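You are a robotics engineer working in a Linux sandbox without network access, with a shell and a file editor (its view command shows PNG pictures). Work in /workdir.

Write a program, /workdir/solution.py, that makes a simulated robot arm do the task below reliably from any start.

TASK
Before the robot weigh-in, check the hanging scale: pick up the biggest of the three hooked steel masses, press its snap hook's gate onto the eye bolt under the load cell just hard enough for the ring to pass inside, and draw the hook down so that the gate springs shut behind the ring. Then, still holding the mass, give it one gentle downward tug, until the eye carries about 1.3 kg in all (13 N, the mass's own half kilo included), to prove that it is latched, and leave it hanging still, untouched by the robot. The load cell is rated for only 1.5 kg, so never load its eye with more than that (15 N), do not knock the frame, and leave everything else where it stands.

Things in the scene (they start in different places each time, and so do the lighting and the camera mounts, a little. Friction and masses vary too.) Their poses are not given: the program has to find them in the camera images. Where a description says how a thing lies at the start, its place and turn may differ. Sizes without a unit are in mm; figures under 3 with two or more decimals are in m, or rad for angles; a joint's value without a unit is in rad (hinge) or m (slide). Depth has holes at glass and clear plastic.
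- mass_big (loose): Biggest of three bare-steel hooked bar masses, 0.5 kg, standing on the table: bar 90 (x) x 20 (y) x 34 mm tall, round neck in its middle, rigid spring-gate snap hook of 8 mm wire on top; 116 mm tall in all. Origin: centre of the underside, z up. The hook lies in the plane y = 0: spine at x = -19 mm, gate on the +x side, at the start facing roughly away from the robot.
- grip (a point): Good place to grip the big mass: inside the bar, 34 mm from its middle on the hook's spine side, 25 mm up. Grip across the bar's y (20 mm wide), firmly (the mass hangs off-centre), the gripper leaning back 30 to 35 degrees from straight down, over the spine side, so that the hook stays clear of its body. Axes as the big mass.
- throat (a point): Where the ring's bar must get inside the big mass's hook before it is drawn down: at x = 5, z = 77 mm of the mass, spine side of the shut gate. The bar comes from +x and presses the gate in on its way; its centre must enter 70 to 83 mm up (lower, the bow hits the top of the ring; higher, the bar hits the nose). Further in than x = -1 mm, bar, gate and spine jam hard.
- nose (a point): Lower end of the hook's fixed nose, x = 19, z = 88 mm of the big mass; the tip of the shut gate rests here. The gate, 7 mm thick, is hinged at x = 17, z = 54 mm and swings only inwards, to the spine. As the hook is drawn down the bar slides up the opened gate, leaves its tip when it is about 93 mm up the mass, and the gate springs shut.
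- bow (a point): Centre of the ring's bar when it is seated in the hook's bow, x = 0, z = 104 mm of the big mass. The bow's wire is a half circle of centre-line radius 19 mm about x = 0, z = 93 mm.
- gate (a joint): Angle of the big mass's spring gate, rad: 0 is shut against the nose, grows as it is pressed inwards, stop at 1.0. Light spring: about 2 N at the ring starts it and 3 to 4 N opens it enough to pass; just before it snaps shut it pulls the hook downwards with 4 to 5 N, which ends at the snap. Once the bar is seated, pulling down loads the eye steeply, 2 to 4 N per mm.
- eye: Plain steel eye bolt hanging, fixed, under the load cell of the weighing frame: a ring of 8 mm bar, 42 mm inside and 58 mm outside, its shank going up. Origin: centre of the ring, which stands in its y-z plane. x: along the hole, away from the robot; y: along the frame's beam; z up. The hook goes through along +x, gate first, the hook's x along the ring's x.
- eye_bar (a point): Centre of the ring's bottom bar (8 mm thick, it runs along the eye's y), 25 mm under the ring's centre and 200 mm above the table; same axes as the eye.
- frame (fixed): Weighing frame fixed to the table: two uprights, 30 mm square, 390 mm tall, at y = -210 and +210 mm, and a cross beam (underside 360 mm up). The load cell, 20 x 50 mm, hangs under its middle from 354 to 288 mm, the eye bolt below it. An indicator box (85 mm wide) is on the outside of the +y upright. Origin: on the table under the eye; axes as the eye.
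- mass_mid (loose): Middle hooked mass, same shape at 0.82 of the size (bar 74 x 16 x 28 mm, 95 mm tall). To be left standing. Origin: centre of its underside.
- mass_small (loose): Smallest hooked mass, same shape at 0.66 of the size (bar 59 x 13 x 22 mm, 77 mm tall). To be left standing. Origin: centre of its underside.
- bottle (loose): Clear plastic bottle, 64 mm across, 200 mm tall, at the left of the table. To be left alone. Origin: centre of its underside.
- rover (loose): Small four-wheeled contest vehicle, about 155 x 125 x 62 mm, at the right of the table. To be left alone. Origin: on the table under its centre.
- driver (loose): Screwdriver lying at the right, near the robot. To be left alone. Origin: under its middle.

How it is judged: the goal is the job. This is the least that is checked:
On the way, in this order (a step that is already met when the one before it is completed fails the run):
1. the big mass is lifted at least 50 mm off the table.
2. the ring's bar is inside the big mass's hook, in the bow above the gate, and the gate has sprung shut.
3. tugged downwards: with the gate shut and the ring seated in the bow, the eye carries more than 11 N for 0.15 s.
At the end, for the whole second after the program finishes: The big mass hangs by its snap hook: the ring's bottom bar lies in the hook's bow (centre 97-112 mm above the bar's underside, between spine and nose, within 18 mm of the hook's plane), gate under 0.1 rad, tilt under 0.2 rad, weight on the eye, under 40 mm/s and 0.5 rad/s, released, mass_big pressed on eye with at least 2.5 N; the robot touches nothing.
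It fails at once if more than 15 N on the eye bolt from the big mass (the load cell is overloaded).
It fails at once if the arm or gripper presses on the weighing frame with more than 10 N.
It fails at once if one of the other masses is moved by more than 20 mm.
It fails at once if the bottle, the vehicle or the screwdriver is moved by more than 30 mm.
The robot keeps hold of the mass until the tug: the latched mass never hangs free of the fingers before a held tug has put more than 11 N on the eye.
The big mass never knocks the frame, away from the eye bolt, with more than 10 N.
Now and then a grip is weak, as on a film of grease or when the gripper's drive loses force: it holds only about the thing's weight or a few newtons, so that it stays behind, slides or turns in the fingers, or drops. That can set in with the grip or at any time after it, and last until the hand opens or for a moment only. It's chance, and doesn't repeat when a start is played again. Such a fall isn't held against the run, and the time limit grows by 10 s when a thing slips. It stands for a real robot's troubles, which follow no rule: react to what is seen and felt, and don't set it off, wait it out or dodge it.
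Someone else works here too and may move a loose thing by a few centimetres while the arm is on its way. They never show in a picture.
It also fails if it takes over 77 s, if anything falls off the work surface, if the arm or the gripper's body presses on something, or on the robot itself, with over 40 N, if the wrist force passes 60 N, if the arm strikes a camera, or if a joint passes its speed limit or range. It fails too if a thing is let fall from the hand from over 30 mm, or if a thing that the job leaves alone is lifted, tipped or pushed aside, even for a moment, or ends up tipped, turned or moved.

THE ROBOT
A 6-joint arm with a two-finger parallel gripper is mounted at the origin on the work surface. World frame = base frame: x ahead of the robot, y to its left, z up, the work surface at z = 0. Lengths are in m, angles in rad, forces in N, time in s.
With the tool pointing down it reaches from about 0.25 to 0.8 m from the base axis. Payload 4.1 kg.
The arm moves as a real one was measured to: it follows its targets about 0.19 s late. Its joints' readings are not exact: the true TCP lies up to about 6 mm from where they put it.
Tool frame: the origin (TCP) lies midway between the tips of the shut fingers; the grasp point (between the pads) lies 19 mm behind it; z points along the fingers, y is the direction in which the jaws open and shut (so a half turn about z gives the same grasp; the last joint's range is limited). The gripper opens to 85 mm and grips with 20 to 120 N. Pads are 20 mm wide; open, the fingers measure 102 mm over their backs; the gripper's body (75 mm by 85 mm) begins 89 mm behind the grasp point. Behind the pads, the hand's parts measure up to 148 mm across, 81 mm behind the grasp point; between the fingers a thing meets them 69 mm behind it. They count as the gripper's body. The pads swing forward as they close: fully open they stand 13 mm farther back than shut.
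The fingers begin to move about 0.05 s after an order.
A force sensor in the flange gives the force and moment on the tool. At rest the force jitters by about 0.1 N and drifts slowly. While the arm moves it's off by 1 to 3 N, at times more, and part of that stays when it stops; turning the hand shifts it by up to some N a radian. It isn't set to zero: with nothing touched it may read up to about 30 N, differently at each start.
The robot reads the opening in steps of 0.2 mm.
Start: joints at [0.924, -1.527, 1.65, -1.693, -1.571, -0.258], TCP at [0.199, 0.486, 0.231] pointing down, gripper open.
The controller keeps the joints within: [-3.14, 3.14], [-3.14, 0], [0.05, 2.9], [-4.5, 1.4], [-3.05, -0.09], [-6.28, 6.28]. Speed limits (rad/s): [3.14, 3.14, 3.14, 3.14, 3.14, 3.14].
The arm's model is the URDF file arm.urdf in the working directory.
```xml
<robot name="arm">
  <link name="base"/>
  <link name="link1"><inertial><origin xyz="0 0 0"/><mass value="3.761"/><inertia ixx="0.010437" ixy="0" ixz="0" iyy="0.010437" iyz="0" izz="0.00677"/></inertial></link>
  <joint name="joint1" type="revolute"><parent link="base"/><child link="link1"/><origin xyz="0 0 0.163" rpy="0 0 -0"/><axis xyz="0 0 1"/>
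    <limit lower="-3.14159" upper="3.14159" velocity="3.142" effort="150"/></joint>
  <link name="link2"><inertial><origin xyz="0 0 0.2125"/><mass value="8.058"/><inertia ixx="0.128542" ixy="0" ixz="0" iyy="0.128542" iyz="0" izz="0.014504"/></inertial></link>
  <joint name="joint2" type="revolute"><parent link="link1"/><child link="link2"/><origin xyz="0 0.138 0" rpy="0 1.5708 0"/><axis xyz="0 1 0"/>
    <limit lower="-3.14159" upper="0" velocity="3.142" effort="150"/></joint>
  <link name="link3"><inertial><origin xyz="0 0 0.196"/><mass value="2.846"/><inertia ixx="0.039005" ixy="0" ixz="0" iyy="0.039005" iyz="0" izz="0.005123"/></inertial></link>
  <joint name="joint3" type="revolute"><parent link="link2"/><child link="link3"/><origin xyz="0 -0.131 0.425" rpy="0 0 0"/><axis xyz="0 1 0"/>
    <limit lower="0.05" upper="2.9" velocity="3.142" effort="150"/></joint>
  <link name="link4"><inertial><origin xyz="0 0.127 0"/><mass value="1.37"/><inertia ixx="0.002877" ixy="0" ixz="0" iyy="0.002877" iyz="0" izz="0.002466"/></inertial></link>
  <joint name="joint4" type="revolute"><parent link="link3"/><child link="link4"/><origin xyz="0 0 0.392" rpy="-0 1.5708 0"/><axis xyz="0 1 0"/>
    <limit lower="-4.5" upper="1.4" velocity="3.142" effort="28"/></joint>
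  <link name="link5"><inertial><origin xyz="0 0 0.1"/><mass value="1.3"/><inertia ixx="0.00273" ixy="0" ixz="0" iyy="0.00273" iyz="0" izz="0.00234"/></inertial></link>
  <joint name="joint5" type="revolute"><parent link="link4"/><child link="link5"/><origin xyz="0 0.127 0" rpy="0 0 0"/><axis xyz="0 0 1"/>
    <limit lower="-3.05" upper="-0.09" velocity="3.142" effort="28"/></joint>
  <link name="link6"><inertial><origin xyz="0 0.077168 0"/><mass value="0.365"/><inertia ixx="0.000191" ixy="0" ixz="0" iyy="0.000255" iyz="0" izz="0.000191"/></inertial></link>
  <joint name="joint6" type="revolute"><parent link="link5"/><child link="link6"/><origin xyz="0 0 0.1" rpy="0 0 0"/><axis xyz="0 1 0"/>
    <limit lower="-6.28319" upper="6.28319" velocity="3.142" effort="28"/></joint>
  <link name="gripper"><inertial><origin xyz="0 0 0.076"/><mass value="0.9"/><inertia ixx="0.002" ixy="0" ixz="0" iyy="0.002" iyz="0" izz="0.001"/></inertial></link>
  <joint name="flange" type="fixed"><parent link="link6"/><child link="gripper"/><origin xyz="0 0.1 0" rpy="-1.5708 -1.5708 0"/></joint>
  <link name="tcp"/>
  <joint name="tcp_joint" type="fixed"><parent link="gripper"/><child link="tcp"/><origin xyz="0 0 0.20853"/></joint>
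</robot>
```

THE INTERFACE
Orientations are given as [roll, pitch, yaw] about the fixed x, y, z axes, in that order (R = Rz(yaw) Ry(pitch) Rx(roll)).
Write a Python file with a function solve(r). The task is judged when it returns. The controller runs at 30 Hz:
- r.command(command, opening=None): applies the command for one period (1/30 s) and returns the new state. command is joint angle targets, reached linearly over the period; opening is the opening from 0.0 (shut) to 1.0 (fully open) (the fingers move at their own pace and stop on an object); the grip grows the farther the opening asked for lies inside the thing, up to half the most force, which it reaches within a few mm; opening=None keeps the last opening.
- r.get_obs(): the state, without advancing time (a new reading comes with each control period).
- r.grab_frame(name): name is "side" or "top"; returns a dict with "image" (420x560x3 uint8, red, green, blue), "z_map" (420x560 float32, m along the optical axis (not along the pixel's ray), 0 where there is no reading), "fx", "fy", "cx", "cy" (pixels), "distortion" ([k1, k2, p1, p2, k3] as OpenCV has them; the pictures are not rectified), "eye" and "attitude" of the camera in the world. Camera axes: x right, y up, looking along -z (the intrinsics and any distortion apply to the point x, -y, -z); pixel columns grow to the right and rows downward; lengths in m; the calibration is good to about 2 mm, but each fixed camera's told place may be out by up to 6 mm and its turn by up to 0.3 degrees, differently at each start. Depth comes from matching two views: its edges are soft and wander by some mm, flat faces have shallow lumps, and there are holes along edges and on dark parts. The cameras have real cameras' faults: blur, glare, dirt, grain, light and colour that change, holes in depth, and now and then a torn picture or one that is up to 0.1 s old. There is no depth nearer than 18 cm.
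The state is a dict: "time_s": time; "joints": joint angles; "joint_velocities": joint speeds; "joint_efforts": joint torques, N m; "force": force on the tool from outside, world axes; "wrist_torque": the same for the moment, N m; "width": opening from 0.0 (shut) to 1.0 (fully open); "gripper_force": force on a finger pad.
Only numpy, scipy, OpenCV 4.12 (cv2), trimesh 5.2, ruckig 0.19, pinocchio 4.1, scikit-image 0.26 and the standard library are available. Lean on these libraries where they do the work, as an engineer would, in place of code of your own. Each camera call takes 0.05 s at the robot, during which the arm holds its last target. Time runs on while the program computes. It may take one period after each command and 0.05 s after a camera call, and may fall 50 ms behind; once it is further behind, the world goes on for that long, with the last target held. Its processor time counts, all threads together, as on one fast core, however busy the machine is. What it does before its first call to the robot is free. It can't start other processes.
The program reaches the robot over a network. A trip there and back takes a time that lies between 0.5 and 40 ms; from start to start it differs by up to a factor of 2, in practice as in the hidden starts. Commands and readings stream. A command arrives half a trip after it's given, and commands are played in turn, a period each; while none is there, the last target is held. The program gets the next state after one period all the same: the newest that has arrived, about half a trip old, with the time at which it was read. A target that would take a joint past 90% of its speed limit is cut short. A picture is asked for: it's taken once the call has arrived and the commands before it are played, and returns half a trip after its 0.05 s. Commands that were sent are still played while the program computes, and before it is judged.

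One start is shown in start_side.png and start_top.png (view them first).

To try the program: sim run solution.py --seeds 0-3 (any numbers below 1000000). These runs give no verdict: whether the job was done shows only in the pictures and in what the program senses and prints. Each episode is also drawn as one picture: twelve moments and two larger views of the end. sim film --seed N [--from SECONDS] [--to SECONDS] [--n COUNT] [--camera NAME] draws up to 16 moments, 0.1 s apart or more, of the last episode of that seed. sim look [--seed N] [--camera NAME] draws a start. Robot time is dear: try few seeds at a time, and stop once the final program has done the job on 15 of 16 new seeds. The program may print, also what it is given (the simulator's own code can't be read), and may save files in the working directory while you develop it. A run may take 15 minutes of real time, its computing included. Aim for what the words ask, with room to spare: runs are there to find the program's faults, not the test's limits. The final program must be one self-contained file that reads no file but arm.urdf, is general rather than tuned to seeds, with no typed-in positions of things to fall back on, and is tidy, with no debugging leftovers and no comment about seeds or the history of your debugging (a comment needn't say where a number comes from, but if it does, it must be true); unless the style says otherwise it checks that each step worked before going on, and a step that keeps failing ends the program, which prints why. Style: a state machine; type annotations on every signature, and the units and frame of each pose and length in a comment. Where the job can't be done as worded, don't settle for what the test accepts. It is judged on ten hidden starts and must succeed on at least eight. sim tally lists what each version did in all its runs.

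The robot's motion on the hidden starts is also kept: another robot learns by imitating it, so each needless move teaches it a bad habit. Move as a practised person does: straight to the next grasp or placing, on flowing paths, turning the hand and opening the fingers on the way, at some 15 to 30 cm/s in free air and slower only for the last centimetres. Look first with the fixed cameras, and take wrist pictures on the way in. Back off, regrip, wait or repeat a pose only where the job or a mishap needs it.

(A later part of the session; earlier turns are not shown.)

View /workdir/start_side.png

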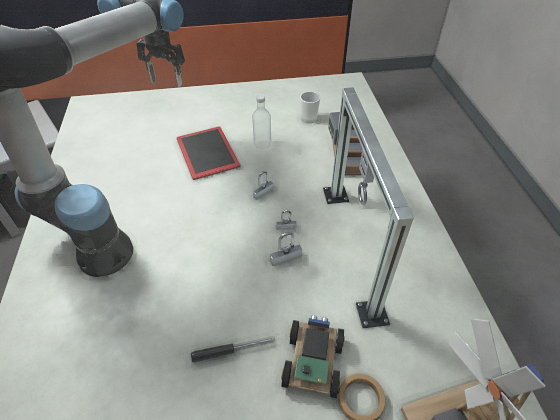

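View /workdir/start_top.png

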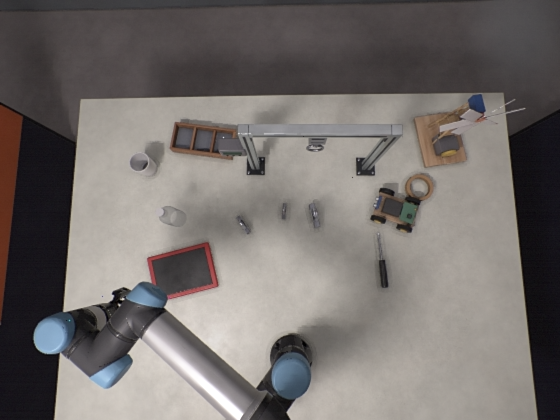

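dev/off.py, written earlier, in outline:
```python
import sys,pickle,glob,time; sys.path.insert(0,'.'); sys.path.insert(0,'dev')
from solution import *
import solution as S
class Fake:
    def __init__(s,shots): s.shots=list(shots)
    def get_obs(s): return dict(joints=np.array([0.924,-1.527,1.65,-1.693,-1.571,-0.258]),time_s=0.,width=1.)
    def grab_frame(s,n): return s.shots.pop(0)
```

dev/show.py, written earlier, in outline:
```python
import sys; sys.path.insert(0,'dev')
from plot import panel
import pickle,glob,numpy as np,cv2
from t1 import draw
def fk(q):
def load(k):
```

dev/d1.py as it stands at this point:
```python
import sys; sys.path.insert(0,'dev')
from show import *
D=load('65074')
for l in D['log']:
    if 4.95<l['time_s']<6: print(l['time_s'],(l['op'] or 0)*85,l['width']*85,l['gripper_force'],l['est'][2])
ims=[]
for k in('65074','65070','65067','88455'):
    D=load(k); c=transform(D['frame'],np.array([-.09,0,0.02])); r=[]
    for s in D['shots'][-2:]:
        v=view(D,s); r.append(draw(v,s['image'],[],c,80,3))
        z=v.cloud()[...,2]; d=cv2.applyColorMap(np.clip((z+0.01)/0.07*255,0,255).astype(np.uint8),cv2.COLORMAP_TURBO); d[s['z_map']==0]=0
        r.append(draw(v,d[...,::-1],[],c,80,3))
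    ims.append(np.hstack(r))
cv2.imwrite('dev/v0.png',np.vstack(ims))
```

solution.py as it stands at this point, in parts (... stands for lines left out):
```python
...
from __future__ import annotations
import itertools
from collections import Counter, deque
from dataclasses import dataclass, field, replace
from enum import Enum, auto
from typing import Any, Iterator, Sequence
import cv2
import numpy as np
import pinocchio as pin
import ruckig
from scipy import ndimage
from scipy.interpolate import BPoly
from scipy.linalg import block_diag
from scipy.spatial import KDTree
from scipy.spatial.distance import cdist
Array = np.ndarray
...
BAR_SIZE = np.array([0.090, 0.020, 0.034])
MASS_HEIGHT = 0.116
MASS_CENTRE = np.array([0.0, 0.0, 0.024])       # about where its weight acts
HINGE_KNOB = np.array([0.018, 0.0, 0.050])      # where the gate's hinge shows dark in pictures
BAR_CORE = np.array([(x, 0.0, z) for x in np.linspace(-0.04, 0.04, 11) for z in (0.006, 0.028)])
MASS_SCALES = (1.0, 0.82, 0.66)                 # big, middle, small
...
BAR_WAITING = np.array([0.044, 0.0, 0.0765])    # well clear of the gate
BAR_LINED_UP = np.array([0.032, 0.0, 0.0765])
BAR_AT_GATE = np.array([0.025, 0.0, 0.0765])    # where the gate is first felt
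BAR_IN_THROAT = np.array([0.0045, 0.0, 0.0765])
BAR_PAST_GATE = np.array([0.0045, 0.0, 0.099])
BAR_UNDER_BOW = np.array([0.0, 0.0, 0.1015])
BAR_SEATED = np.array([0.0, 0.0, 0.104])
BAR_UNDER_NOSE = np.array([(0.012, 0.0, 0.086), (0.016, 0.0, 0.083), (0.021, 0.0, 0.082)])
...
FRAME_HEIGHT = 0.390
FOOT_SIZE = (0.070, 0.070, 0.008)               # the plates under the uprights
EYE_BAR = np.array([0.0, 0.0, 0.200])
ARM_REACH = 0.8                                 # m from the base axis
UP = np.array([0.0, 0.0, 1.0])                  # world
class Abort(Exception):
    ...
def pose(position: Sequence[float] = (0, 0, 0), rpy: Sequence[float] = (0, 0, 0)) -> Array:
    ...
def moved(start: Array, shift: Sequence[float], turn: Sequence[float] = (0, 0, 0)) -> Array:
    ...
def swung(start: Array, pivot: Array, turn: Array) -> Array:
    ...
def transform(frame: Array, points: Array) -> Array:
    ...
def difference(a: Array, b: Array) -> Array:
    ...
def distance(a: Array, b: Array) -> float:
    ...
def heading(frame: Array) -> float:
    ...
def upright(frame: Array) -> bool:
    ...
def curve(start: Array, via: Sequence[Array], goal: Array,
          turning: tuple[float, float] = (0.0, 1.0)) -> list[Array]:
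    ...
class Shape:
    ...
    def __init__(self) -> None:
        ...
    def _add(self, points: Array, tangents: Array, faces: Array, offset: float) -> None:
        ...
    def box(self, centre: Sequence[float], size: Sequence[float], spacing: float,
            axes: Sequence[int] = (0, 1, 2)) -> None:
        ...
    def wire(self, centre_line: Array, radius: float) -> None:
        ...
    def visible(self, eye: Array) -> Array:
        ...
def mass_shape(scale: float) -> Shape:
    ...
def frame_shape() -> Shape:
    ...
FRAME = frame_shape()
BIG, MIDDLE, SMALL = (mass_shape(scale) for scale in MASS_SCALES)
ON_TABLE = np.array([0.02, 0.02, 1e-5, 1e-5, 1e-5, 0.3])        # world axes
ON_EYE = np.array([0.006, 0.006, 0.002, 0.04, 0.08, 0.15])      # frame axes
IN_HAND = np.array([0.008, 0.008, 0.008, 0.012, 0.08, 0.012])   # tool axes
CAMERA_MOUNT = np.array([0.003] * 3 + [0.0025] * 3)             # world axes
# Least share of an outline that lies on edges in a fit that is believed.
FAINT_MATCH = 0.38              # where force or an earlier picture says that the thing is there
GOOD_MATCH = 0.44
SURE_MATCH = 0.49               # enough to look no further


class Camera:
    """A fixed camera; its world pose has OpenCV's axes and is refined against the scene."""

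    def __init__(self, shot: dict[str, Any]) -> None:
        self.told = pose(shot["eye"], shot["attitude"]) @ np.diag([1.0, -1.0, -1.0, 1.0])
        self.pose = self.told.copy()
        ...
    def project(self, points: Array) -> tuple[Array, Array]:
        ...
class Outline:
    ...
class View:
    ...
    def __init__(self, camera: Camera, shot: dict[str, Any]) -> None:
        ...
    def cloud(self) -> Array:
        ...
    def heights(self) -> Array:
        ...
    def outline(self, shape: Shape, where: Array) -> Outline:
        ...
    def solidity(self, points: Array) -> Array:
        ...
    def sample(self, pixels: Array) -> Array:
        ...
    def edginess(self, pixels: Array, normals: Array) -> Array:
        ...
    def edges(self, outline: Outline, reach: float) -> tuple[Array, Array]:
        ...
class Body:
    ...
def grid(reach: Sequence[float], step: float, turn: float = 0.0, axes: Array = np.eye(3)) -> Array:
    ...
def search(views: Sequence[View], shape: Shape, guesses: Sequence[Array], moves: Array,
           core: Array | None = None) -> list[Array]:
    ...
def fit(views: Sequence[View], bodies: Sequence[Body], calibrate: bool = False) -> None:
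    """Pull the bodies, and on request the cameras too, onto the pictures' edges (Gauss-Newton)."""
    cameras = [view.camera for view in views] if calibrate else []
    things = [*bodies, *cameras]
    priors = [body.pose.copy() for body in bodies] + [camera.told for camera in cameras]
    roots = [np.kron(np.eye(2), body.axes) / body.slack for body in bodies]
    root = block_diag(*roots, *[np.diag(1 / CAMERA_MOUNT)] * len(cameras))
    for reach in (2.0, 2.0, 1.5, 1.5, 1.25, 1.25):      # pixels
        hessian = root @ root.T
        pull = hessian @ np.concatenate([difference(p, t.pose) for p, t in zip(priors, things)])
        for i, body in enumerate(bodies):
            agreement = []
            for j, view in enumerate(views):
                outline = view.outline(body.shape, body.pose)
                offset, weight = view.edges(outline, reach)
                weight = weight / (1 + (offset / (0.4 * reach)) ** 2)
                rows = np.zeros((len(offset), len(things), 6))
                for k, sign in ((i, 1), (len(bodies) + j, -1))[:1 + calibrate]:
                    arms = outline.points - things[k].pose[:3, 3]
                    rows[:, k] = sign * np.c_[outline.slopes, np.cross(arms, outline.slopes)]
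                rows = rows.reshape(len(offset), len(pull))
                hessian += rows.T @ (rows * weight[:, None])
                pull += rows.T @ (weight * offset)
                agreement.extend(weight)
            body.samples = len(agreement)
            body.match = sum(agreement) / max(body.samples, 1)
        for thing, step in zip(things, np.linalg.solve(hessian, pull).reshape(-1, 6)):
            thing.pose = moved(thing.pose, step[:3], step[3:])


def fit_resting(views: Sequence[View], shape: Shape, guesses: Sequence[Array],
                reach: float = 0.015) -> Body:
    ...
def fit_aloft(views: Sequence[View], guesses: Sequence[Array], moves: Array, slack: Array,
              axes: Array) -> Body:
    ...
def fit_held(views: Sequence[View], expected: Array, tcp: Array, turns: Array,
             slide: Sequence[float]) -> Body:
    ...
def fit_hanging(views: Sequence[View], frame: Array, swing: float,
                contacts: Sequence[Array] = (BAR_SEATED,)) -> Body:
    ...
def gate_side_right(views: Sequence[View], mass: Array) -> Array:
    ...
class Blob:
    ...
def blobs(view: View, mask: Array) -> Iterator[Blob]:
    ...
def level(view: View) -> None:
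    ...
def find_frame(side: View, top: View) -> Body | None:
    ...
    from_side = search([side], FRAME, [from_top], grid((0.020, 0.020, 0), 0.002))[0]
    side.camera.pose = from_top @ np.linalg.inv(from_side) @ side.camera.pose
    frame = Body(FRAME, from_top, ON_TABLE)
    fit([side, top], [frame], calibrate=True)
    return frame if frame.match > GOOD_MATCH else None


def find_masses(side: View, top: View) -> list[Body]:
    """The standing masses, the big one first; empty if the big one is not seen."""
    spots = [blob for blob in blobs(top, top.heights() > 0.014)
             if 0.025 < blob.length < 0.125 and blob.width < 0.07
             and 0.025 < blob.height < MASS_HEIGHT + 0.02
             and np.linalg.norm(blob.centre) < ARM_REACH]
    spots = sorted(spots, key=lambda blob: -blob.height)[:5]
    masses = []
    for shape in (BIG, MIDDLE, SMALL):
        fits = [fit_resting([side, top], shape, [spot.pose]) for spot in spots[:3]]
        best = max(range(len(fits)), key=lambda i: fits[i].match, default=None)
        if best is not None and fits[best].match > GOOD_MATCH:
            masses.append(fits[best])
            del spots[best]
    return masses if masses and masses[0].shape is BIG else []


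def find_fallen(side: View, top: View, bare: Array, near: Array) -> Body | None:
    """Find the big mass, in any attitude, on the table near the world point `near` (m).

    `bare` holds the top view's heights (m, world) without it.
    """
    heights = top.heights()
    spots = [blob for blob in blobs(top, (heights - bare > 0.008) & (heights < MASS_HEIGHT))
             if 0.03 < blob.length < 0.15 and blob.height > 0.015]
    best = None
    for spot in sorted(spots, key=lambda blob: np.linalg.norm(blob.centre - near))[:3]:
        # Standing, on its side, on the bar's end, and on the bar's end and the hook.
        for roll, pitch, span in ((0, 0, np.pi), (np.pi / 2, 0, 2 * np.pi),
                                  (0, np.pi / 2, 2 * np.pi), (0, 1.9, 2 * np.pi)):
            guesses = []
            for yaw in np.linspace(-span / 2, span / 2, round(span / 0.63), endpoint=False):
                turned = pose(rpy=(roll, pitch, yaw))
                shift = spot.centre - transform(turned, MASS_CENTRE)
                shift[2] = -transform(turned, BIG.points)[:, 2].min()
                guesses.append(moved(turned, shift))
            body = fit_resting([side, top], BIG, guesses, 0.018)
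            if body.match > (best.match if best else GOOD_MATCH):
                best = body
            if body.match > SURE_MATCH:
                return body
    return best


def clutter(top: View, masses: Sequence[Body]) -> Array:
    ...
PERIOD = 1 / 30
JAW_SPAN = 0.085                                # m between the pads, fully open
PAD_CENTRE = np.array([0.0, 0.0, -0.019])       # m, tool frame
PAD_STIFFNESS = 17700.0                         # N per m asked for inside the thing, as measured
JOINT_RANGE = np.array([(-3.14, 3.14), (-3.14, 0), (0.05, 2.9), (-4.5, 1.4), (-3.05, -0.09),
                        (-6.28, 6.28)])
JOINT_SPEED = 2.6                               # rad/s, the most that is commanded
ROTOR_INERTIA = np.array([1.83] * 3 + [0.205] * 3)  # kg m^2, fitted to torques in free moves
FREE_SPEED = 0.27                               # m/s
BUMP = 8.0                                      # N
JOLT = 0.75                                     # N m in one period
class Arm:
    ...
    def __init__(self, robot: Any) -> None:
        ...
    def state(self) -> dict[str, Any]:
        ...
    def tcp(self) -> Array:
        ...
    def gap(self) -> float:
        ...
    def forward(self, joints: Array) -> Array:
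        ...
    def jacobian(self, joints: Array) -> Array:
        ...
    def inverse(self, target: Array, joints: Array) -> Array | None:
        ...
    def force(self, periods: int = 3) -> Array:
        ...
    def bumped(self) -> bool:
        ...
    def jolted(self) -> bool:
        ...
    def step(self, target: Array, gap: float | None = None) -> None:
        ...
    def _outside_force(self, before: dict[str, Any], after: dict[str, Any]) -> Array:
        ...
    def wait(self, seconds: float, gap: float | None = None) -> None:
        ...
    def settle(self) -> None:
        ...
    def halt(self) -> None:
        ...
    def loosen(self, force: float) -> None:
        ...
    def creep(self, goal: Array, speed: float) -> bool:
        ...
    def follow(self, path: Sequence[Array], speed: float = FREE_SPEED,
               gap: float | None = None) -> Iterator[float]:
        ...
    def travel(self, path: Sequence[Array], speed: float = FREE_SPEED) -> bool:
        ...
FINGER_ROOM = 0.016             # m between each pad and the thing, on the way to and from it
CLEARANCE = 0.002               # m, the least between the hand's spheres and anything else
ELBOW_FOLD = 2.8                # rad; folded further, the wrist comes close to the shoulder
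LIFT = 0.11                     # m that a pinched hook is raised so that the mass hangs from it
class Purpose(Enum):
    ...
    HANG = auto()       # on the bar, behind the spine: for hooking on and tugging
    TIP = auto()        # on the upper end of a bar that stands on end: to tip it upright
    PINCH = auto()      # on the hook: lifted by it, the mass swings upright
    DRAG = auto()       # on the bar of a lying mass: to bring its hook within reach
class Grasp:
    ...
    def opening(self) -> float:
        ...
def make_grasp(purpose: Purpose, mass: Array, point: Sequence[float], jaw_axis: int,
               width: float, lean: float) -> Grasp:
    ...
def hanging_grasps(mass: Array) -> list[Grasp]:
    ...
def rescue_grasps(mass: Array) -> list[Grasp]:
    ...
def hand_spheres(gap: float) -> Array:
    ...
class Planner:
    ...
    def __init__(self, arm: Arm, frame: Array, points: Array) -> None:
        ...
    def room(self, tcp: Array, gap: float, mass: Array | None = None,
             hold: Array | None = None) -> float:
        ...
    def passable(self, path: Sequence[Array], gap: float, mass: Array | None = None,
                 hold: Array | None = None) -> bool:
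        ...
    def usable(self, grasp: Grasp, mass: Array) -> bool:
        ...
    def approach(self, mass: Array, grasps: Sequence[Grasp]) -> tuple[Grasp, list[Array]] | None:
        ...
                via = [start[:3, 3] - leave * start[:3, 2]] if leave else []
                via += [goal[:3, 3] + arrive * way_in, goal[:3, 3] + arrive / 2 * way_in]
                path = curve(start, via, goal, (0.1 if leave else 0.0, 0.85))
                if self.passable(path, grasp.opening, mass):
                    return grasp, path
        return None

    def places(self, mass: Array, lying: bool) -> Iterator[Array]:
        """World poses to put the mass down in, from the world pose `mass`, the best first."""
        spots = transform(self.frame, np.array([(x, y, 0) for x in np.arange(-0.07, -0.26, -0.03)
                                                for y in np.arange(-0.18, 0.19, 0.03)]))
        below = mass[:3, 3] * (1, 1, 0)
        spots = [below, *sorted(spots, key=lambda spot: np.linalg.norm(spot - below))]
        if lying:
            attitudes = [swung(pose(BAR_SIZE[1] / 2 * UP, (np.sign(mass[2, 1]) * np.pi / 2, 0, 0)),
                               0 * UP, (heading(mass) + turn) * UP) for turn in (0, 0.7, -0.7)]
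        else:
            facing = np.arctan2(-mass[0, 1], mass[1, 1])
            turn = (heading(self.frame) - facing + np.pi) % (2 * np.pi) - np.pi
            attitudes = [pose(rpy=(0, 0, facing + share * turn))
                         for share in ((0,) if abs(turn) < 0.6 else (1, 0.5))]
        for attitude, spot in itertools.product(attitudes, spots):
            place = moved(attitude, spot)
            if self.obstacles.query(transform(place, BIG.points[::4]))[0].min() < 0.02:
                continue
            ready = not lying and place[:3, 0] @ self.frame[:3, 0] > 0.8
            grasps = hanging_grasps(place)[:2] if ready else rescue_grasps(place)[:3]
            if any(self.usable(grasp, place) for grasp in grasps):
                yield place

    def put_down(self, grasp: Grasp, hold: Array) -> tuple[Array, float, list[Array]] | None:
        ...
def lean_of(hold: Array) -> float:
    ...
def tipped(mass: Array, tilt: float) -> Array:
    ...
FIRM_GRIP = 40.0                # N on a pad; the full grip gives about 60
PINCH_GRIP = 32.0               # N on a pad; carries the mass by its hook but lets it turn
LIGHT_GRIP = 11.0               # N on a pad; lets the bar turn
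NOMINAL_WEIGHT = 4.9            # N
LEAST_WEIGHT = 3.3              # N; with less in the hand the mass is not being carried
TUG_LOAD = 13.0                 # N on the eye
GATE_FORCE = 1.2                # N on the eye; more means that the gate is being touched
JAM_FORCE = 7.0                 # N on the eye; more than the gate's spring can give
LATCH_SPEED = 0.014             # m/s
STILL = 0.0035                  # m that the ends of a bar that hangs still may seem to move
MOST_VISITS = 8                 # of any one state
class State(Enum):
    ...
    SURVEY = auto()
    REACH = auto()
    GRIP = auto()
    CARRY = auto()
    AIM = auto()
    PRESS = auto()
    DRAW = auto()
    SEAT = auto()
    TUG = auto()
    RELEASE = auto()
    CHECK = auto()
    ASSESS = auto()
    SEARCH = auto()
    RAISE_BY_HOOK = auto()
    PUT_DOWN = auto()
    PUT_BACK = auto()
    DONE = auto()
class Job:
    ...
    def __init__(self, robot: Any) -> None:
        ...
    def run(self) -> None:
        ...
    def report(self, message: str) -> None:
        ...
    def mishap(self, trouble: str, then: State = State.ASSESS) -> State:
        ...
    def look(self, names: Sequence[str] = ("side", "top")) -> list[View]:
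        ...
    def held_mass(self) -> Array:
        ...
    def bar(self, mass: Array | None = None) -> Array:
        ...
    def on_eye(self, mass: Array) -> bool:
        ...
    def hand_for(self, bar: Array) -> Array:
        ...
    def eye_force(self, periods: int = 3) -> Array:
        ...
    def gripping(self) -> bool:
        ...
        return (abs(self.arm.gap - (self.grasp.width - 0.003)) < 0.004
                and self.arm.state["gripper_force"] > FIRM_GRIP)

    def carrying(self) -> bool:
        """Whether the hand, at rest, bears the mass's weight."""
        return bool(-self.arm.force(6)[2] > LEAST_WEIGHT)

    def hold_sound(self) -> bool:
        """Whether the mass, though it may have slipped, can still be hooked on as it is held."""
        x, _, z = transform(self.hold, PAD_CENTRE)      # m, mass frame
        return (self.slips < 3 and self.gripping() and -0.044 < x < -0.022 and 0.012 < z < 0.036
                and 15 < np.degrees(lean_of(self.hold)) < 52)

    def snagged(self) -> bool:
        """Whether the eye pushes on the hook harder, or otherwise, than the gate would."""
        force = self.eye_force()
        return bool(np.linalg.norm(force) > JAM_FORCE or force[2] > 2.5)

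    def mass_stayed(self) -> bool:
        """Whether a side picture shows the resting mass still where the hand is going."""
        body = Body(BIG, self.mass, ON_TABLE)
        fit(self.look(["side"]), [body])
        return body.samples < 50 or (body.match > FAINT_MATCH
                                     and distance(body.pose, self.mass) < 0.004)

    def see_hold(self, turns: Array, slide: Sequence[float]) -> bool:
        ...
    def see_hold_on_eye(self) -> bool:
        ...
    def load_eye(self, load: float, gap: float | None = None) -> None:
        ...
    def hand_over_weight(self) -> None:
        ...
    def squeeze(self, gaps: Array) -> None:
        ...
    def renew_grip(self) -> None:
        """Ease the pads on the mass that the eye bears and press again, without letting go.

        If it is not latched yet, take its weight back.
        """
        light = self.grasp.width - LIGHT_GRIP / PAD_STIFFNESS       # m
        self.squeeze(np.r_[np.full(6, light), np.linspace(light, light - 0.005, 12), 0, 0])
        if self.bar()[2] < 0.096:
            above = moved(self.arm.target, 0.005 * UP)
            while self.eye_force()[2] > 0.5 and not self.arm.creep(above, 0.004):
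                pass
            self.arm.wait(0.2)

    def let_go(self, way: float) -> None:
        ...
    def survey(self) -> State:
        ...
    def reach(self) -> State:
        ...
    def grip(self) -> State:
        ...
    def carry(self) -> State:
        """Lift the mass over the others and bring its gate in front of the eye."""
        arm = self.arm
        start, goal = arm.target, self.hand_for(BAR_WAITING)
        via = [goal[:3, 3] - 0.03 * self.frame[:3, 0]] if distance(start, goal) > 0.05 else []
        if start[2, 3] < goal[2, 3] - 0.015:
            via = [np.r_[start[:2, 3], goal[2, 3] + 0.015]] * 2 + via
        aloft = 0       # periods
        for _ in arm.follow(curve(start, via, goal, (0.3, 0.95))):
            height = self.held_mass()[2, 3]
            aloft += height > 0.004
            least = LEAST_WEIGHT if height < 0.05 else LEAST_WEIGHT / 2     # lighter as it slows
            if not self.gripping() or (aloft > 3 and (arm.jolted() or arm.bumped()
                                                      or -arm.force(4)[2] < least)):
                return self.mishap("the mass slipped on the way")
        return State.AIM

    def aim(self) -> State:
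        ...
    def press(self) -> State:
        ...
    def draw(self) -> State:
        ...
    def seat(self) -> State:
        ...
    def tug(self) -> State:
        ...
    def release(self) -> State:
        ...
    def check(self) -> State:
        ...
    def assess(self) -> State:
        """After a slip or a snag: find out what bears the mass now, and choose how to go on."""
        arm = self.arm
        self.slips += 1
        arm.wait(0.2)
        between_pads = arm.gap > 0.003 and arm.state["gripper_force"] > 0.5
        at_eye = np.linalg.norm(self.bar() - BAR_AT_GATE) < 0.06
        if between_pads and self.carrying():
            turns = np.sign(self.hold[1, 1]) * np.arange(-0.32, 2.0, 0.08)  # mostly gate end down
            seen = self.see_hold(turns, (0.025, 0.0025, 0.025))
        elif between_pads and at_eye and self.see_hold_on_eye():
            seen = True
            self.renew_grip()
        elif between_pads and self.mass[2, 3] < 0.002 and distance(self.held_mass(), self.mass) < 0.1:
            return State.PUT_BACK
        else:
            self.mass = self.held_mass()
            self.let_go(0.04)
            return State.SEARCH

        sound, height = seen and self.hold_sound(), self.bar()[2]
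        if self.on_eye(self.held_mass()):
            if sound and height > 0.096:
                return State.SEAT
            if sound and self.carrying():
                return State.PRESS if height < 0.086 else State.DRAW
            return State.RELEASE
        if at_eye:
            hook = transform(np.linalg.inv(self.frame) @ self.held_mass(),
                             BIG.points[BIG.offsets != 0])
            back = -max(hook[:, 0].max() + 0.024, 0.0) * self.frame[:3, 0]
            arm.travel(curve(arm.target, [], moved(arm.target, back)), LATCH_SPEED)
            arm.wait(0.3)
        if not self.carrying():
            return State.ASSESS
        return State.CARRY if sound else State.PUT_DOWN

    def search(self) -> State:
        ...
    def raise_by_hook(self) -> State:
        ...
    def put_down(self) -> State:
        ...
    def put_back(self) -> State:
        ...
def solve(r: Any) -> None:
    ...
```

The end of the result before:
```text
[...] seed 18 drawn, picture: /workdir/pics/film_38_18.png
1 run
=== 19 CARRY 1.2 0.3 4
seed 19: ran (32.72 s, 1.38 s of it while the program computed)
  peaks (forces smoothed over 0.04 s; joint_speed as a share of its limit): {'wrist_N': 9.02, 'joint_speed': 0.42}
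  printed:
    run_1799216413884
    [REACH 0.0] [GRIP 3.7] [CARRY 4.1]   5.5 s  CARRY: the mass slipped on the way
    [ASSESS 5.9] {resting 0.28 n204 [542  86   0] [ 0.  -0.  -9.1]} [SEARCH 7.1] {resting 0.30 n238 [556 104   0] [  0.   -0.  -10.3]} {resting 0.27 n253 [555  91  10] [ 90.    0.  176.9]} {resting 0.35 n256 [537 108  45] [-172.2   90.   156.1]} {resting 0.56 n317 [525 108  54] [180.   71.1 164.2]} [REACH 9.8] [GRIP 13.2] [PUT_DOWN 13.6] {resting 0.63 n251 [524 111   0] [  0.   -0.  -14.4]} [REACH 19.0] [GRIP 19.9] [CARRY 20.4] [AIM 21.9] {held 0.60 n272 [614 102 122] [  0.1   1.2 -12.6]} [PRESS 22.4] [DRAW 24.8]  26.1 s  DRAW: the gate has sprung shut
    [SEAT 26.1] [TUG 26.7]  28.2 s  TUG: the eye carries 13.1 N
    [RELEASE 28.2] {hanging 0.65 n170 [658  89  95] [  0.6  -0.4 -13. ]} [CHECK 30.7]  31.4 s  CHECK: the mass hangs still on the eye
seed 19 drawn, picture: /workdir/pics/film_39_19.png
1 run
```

```bash
cd /workdir; python3 - <<'E'
exec(open('/workdir/dev/ed.py').read())
rep("sum(agreement) / max(body.samples, 1)","sum(agreement) / max(body.samples, FEW_SAMPLES * len(views))")
rep("SURE_MATCH = 0.49 ","FEW_SAMPLES = 60                # in a picture; a smaller outline tells little\nSURE_MATCH = 0.49 ")
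rep("""FEW_SAMPLES = 60                # in a picture; a smaller outline tells little
SURE_MATCH = 0.49               # enough to look no further
""","""SURE_MATCH = 0.49               # enough to look no further
FEW_SAMPLES = 60                # in a picture; a smaller outline tells little
""")
rep("body.samples < 50 or (body.match > FAINT_MATCH\n                                     and","body.samples < FEW_SAMPLES or (body.match > FAINT_MATCH\n                                              and")
between("def find_masses(","def find_fallen(",'''def find_masses(side: View, top: View) -> list[Body]:
    """The standing masses, the big one first; empty if the big one is not seen."""
    views, heights = [side, top], top.heights()
    for floor in (0.014, 0.022, 0.032):     # m; a higher one parts a mass from its neighbours
        spots = [blob for blob in blobs(top, heights > floor)
                 if 0.025 < blob.length < 0.125 and blob.width < 0.07
                 and 0.025 < blob.height < MASS_HEIGHT + 0.02
                 and np.linalg.norm(blob.centre) < ARM_REACH]
        spots.sort(key=lambda blob: -blob.height)
        masses = []
        for shape in (BIG, MIDDLE, SMALL):
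            fits = [fit_resting(views, shape, [spot.pose]) for spot in spots[:3]]
            best = max(range(len(fits)), key=lambda i: fits[i].match, default=None)
            if best is not None and fits[best].match > GOOD_MATCH:
                masses.append(fits[best])
                del spots[best]
        if masses and masses[0].match > fit_resting(views, MIDDLE, [masses[0].pose]).match \\
                and masses[0].shape is BIG:
            return masses
    return []


''')
rep("""        if masses and masses[0].match > fit_resting(views, MIDDLE, [masses[0].pose]).match \\
                and masses[0].shape is BIG:
""","""        if (masses and masses[0].shape is BIG
                and masses[0].match > fit_resting(views, MIDDLE, [masses[0].pose]).match):
""")
rep("    def places(self",'''    def carry(self, goal: Array, hold: Array) -> list[Array]:
        """The path that takes the held mass up over the others to the TCP's world pose `goal`.

        `hold` is the TCP's pose in the mass frame.  From under the eye it backs out as it rises.
        """
        start = self.arm.target
        way_in = [goal[:3, 3] - 0.03 * self.frame[:3, 0]] if distance(start, goal) > 0.05 else []
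        rise = goal[2, 3] + 0.015 - start[2, 3]
        if rise < 0.03:
            return curve(start, way_in, goal)
        options = []
        for back, aside, first in itertools.product((0, 0.06, 0.12), (0, 0.09, -0.09), (1, 0.3)):
            out = start[:3, 3] + self.frame[:3, :3] @ (-back, aside, 0)
            via = [out + first * rise * UP, out + rise * UP, *way_in]
            path = curve(start, via, goal, (0.3, 0.95))
            room = min(self.room(tcp, BAR_SIZE[1], hold=hold) for tcp in path[2::2])
            if room > CLEARANCE:
                return path
            options.append((room, path))
        return max(options, key=lambda option: option[0])[1]

    def places(self''')
between("        start, goal = arm.target, self.hand_for(BAR_WAITING)","        aloft = 0","")
rep("arm.follow(curve(start, via, goal, (0.3, 0.95))):\n            height","arm.follow(self.planner.carry(self.hand_for(BAR_WAITING), self.hold)):\n            height")
between("    def hold_sound(","    def snagged(",'''    def hold_sound(self) -> bool:
        """Whether the job can go on with the mass as it is held, though it may have slipped."""
        x, _, z = transform(self.hold, PAD_CENTRE)      # m, mass frame
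        can_carry = self.slips < 3 and -0.044 < x < -0.022 and 0.012 < z < 0.036
        return (self.gripping() and 15 < np.degrees(lean_of(self.hold)) < 52
                and (can_carry or self.latched()))

    def latched(self) -> bool:
        """Whether the ring's bar is in the bow of the held mass, beyond the gate's tip."""
        return self.on_eye(self.held_mass()) and self.bar()[2] > 0.096

''')
rep("        if self.bar()[2] < 0.096:\n            above","        if not self.latched():\n            above")
rep("""        sound, height = seen and self.hold_sound(), self.bar()[2]
""","""        sound = seen and self.hold_sound()
""")
rep("if sound and height > 0.096:","if sound and self.latched():")
rep("if height < 0.086 else","if self.bar()[2] < 0.086 else")
E
cat > dev/d4.py <<'E'
from off import *
from show import load
n=0; bad=[]
for fn in sorted(glob.glob('data/run*'))[2:]:
    D=load(fn[-10:-4]); j=Job(Fake(D['shots'][:2])); j.survey()
    g,path=j.planner.approach(j.mass,hanging_grasps(j.mass)); j.arm.target=path[-1]; j.hold=g.hold
    p=j.planner.carry(j.hand_for(BAR_WAITING),g.hold)
    out=[]
    for s in D['shots']:
        v=View(j.cameras[s['name']],s); b=Body(FRAME,j.frame,ON_TABLE); fit([v],[b]); n+=1
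        d=distance(b.pose,j.frame)*1e3; out.append((b.match,d,s))
    for nm in('side','top'):
        m=np.median([o[0] for o in out if o[2]['name']==nm])
        bad+=[(fn[-10:-4],round(m,2),)+o for o in out if o[2]['name']==nm and (o[0]<m-.08 or o[1]>1.2)]
    print(fn[-10:-4],'carry room %.3f'%min(j.planner.room(T,.02,hold=g.hold) for T in p[2:]),'lateral at 4cm up %.3f'%np.linalg.norm(next(T for T in p if T[2,3]>.05)[:2,3]-p[0][:2,3]),end='; ')
print(n,len(bad))
for b in bad: print(b[:4],b[4]['name'],b[4]['tag'])
bad.sort(key=lambda b:b[2]-b[1])
cv2.imwrite('dev/v0.png',np.vstack([np.hstack([b[4]['image'][...,::-1] for b in bad[i:i+3]]) for i in (0,3)]))
E
OMP_NUM_THREADS=1 python3 dev/d4.py
```

View /workdir/dev/v0.png

```text
628681 carry room 0.019 lateral at 4cm up 0.000; 628684 carry room 0.019 lateral at 4cm up 0.000; 628685 carry room 0.019 lateral at 4cm up 0.001; 628688 carry room 0.019 lateral at 4cm up 0.000; 765067 carry room 0.019 lateral at 4cm up 0.000; 765070 carry room 0.004 lateral at 4cm up 0.001; 765074 carry room 0.019 lateral at 4cm up 0.000; 765076 carry room 0.019 lateral at 4cm up 0.000; 774167 carry room 0.019 lateral at 4cm up 0.000; 788455 carry room 0.019 lateral at 4cm up 0.000; 180912 carry room 0.019 lateral at 4cm up 0.000; 181054 carry room 0.019 lateral at 4cm up 0.000; 181067 carry room 0.019 lateral at 4cm up 0.000; 259617 carry room 0.019 lateral at 4cm up 0.000; 294691 carry room 0.019 lateral at 4cm up 0.000; 329750 carry room 0.019 lateral at 4cm up 0.000; 356175 carry room 0.019 lateral at 4cm up 0.001; 478353 carry room 0.019 lateral at 4cm up 0.000; 519202 carry room 0.019 lateral at 4cm up 0.000; 551451 carry room 0.019 lateral at 4cm up 0.000; 613226 carry room 0.019 lateral at 4cm up 0.000; 641384 carry room 0.019 lateral at 4cm up 0.000; 760149 carry room 0.019 lateral at 4cm up 0.000; 814025 carry room 0.019 lateral at 4cm up 0.000; 868023 carry room 0.019 lateral at 4cm up 0.000; 941802 carry room 0.019 lateral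 at 4cm up 0.000; 996196 carry room 0.019 lateral at 4cm up 0.000; 042459 carry room 0.019 lateral at 4cm up 0.000; 259358 carry room 0.019 lateral at 4cm up 0.000; 323185 carry room 0.019 lateral at 4cm up 0.000; 373723 carry room 0.019 lateral at 4cm up 0.000; 413884 carry room 0.019 lateral at 4cm up 0.000; 473 1
('814025', np.float64(0.56), np.float64(0.4511872622242996), 0.5082557476397932) top SEARCH
Traceback (most recent call last):
  File "/workdir/dev/d4.py", line 19, in <module>
    cv2.imwrite('dev/v0.png',np.vstack([np.hstack([b[4]['image'][...,::-1] for b in bad[i:i+3]]) for i in (0,3)]))
                                        ~~~~~~~~~^^^^^^^^^^^^^^^^^^^^^^^^^^^^^^^^^^^^^^^^^^^^^^^
ValueError: need at least one array to concatenate
```

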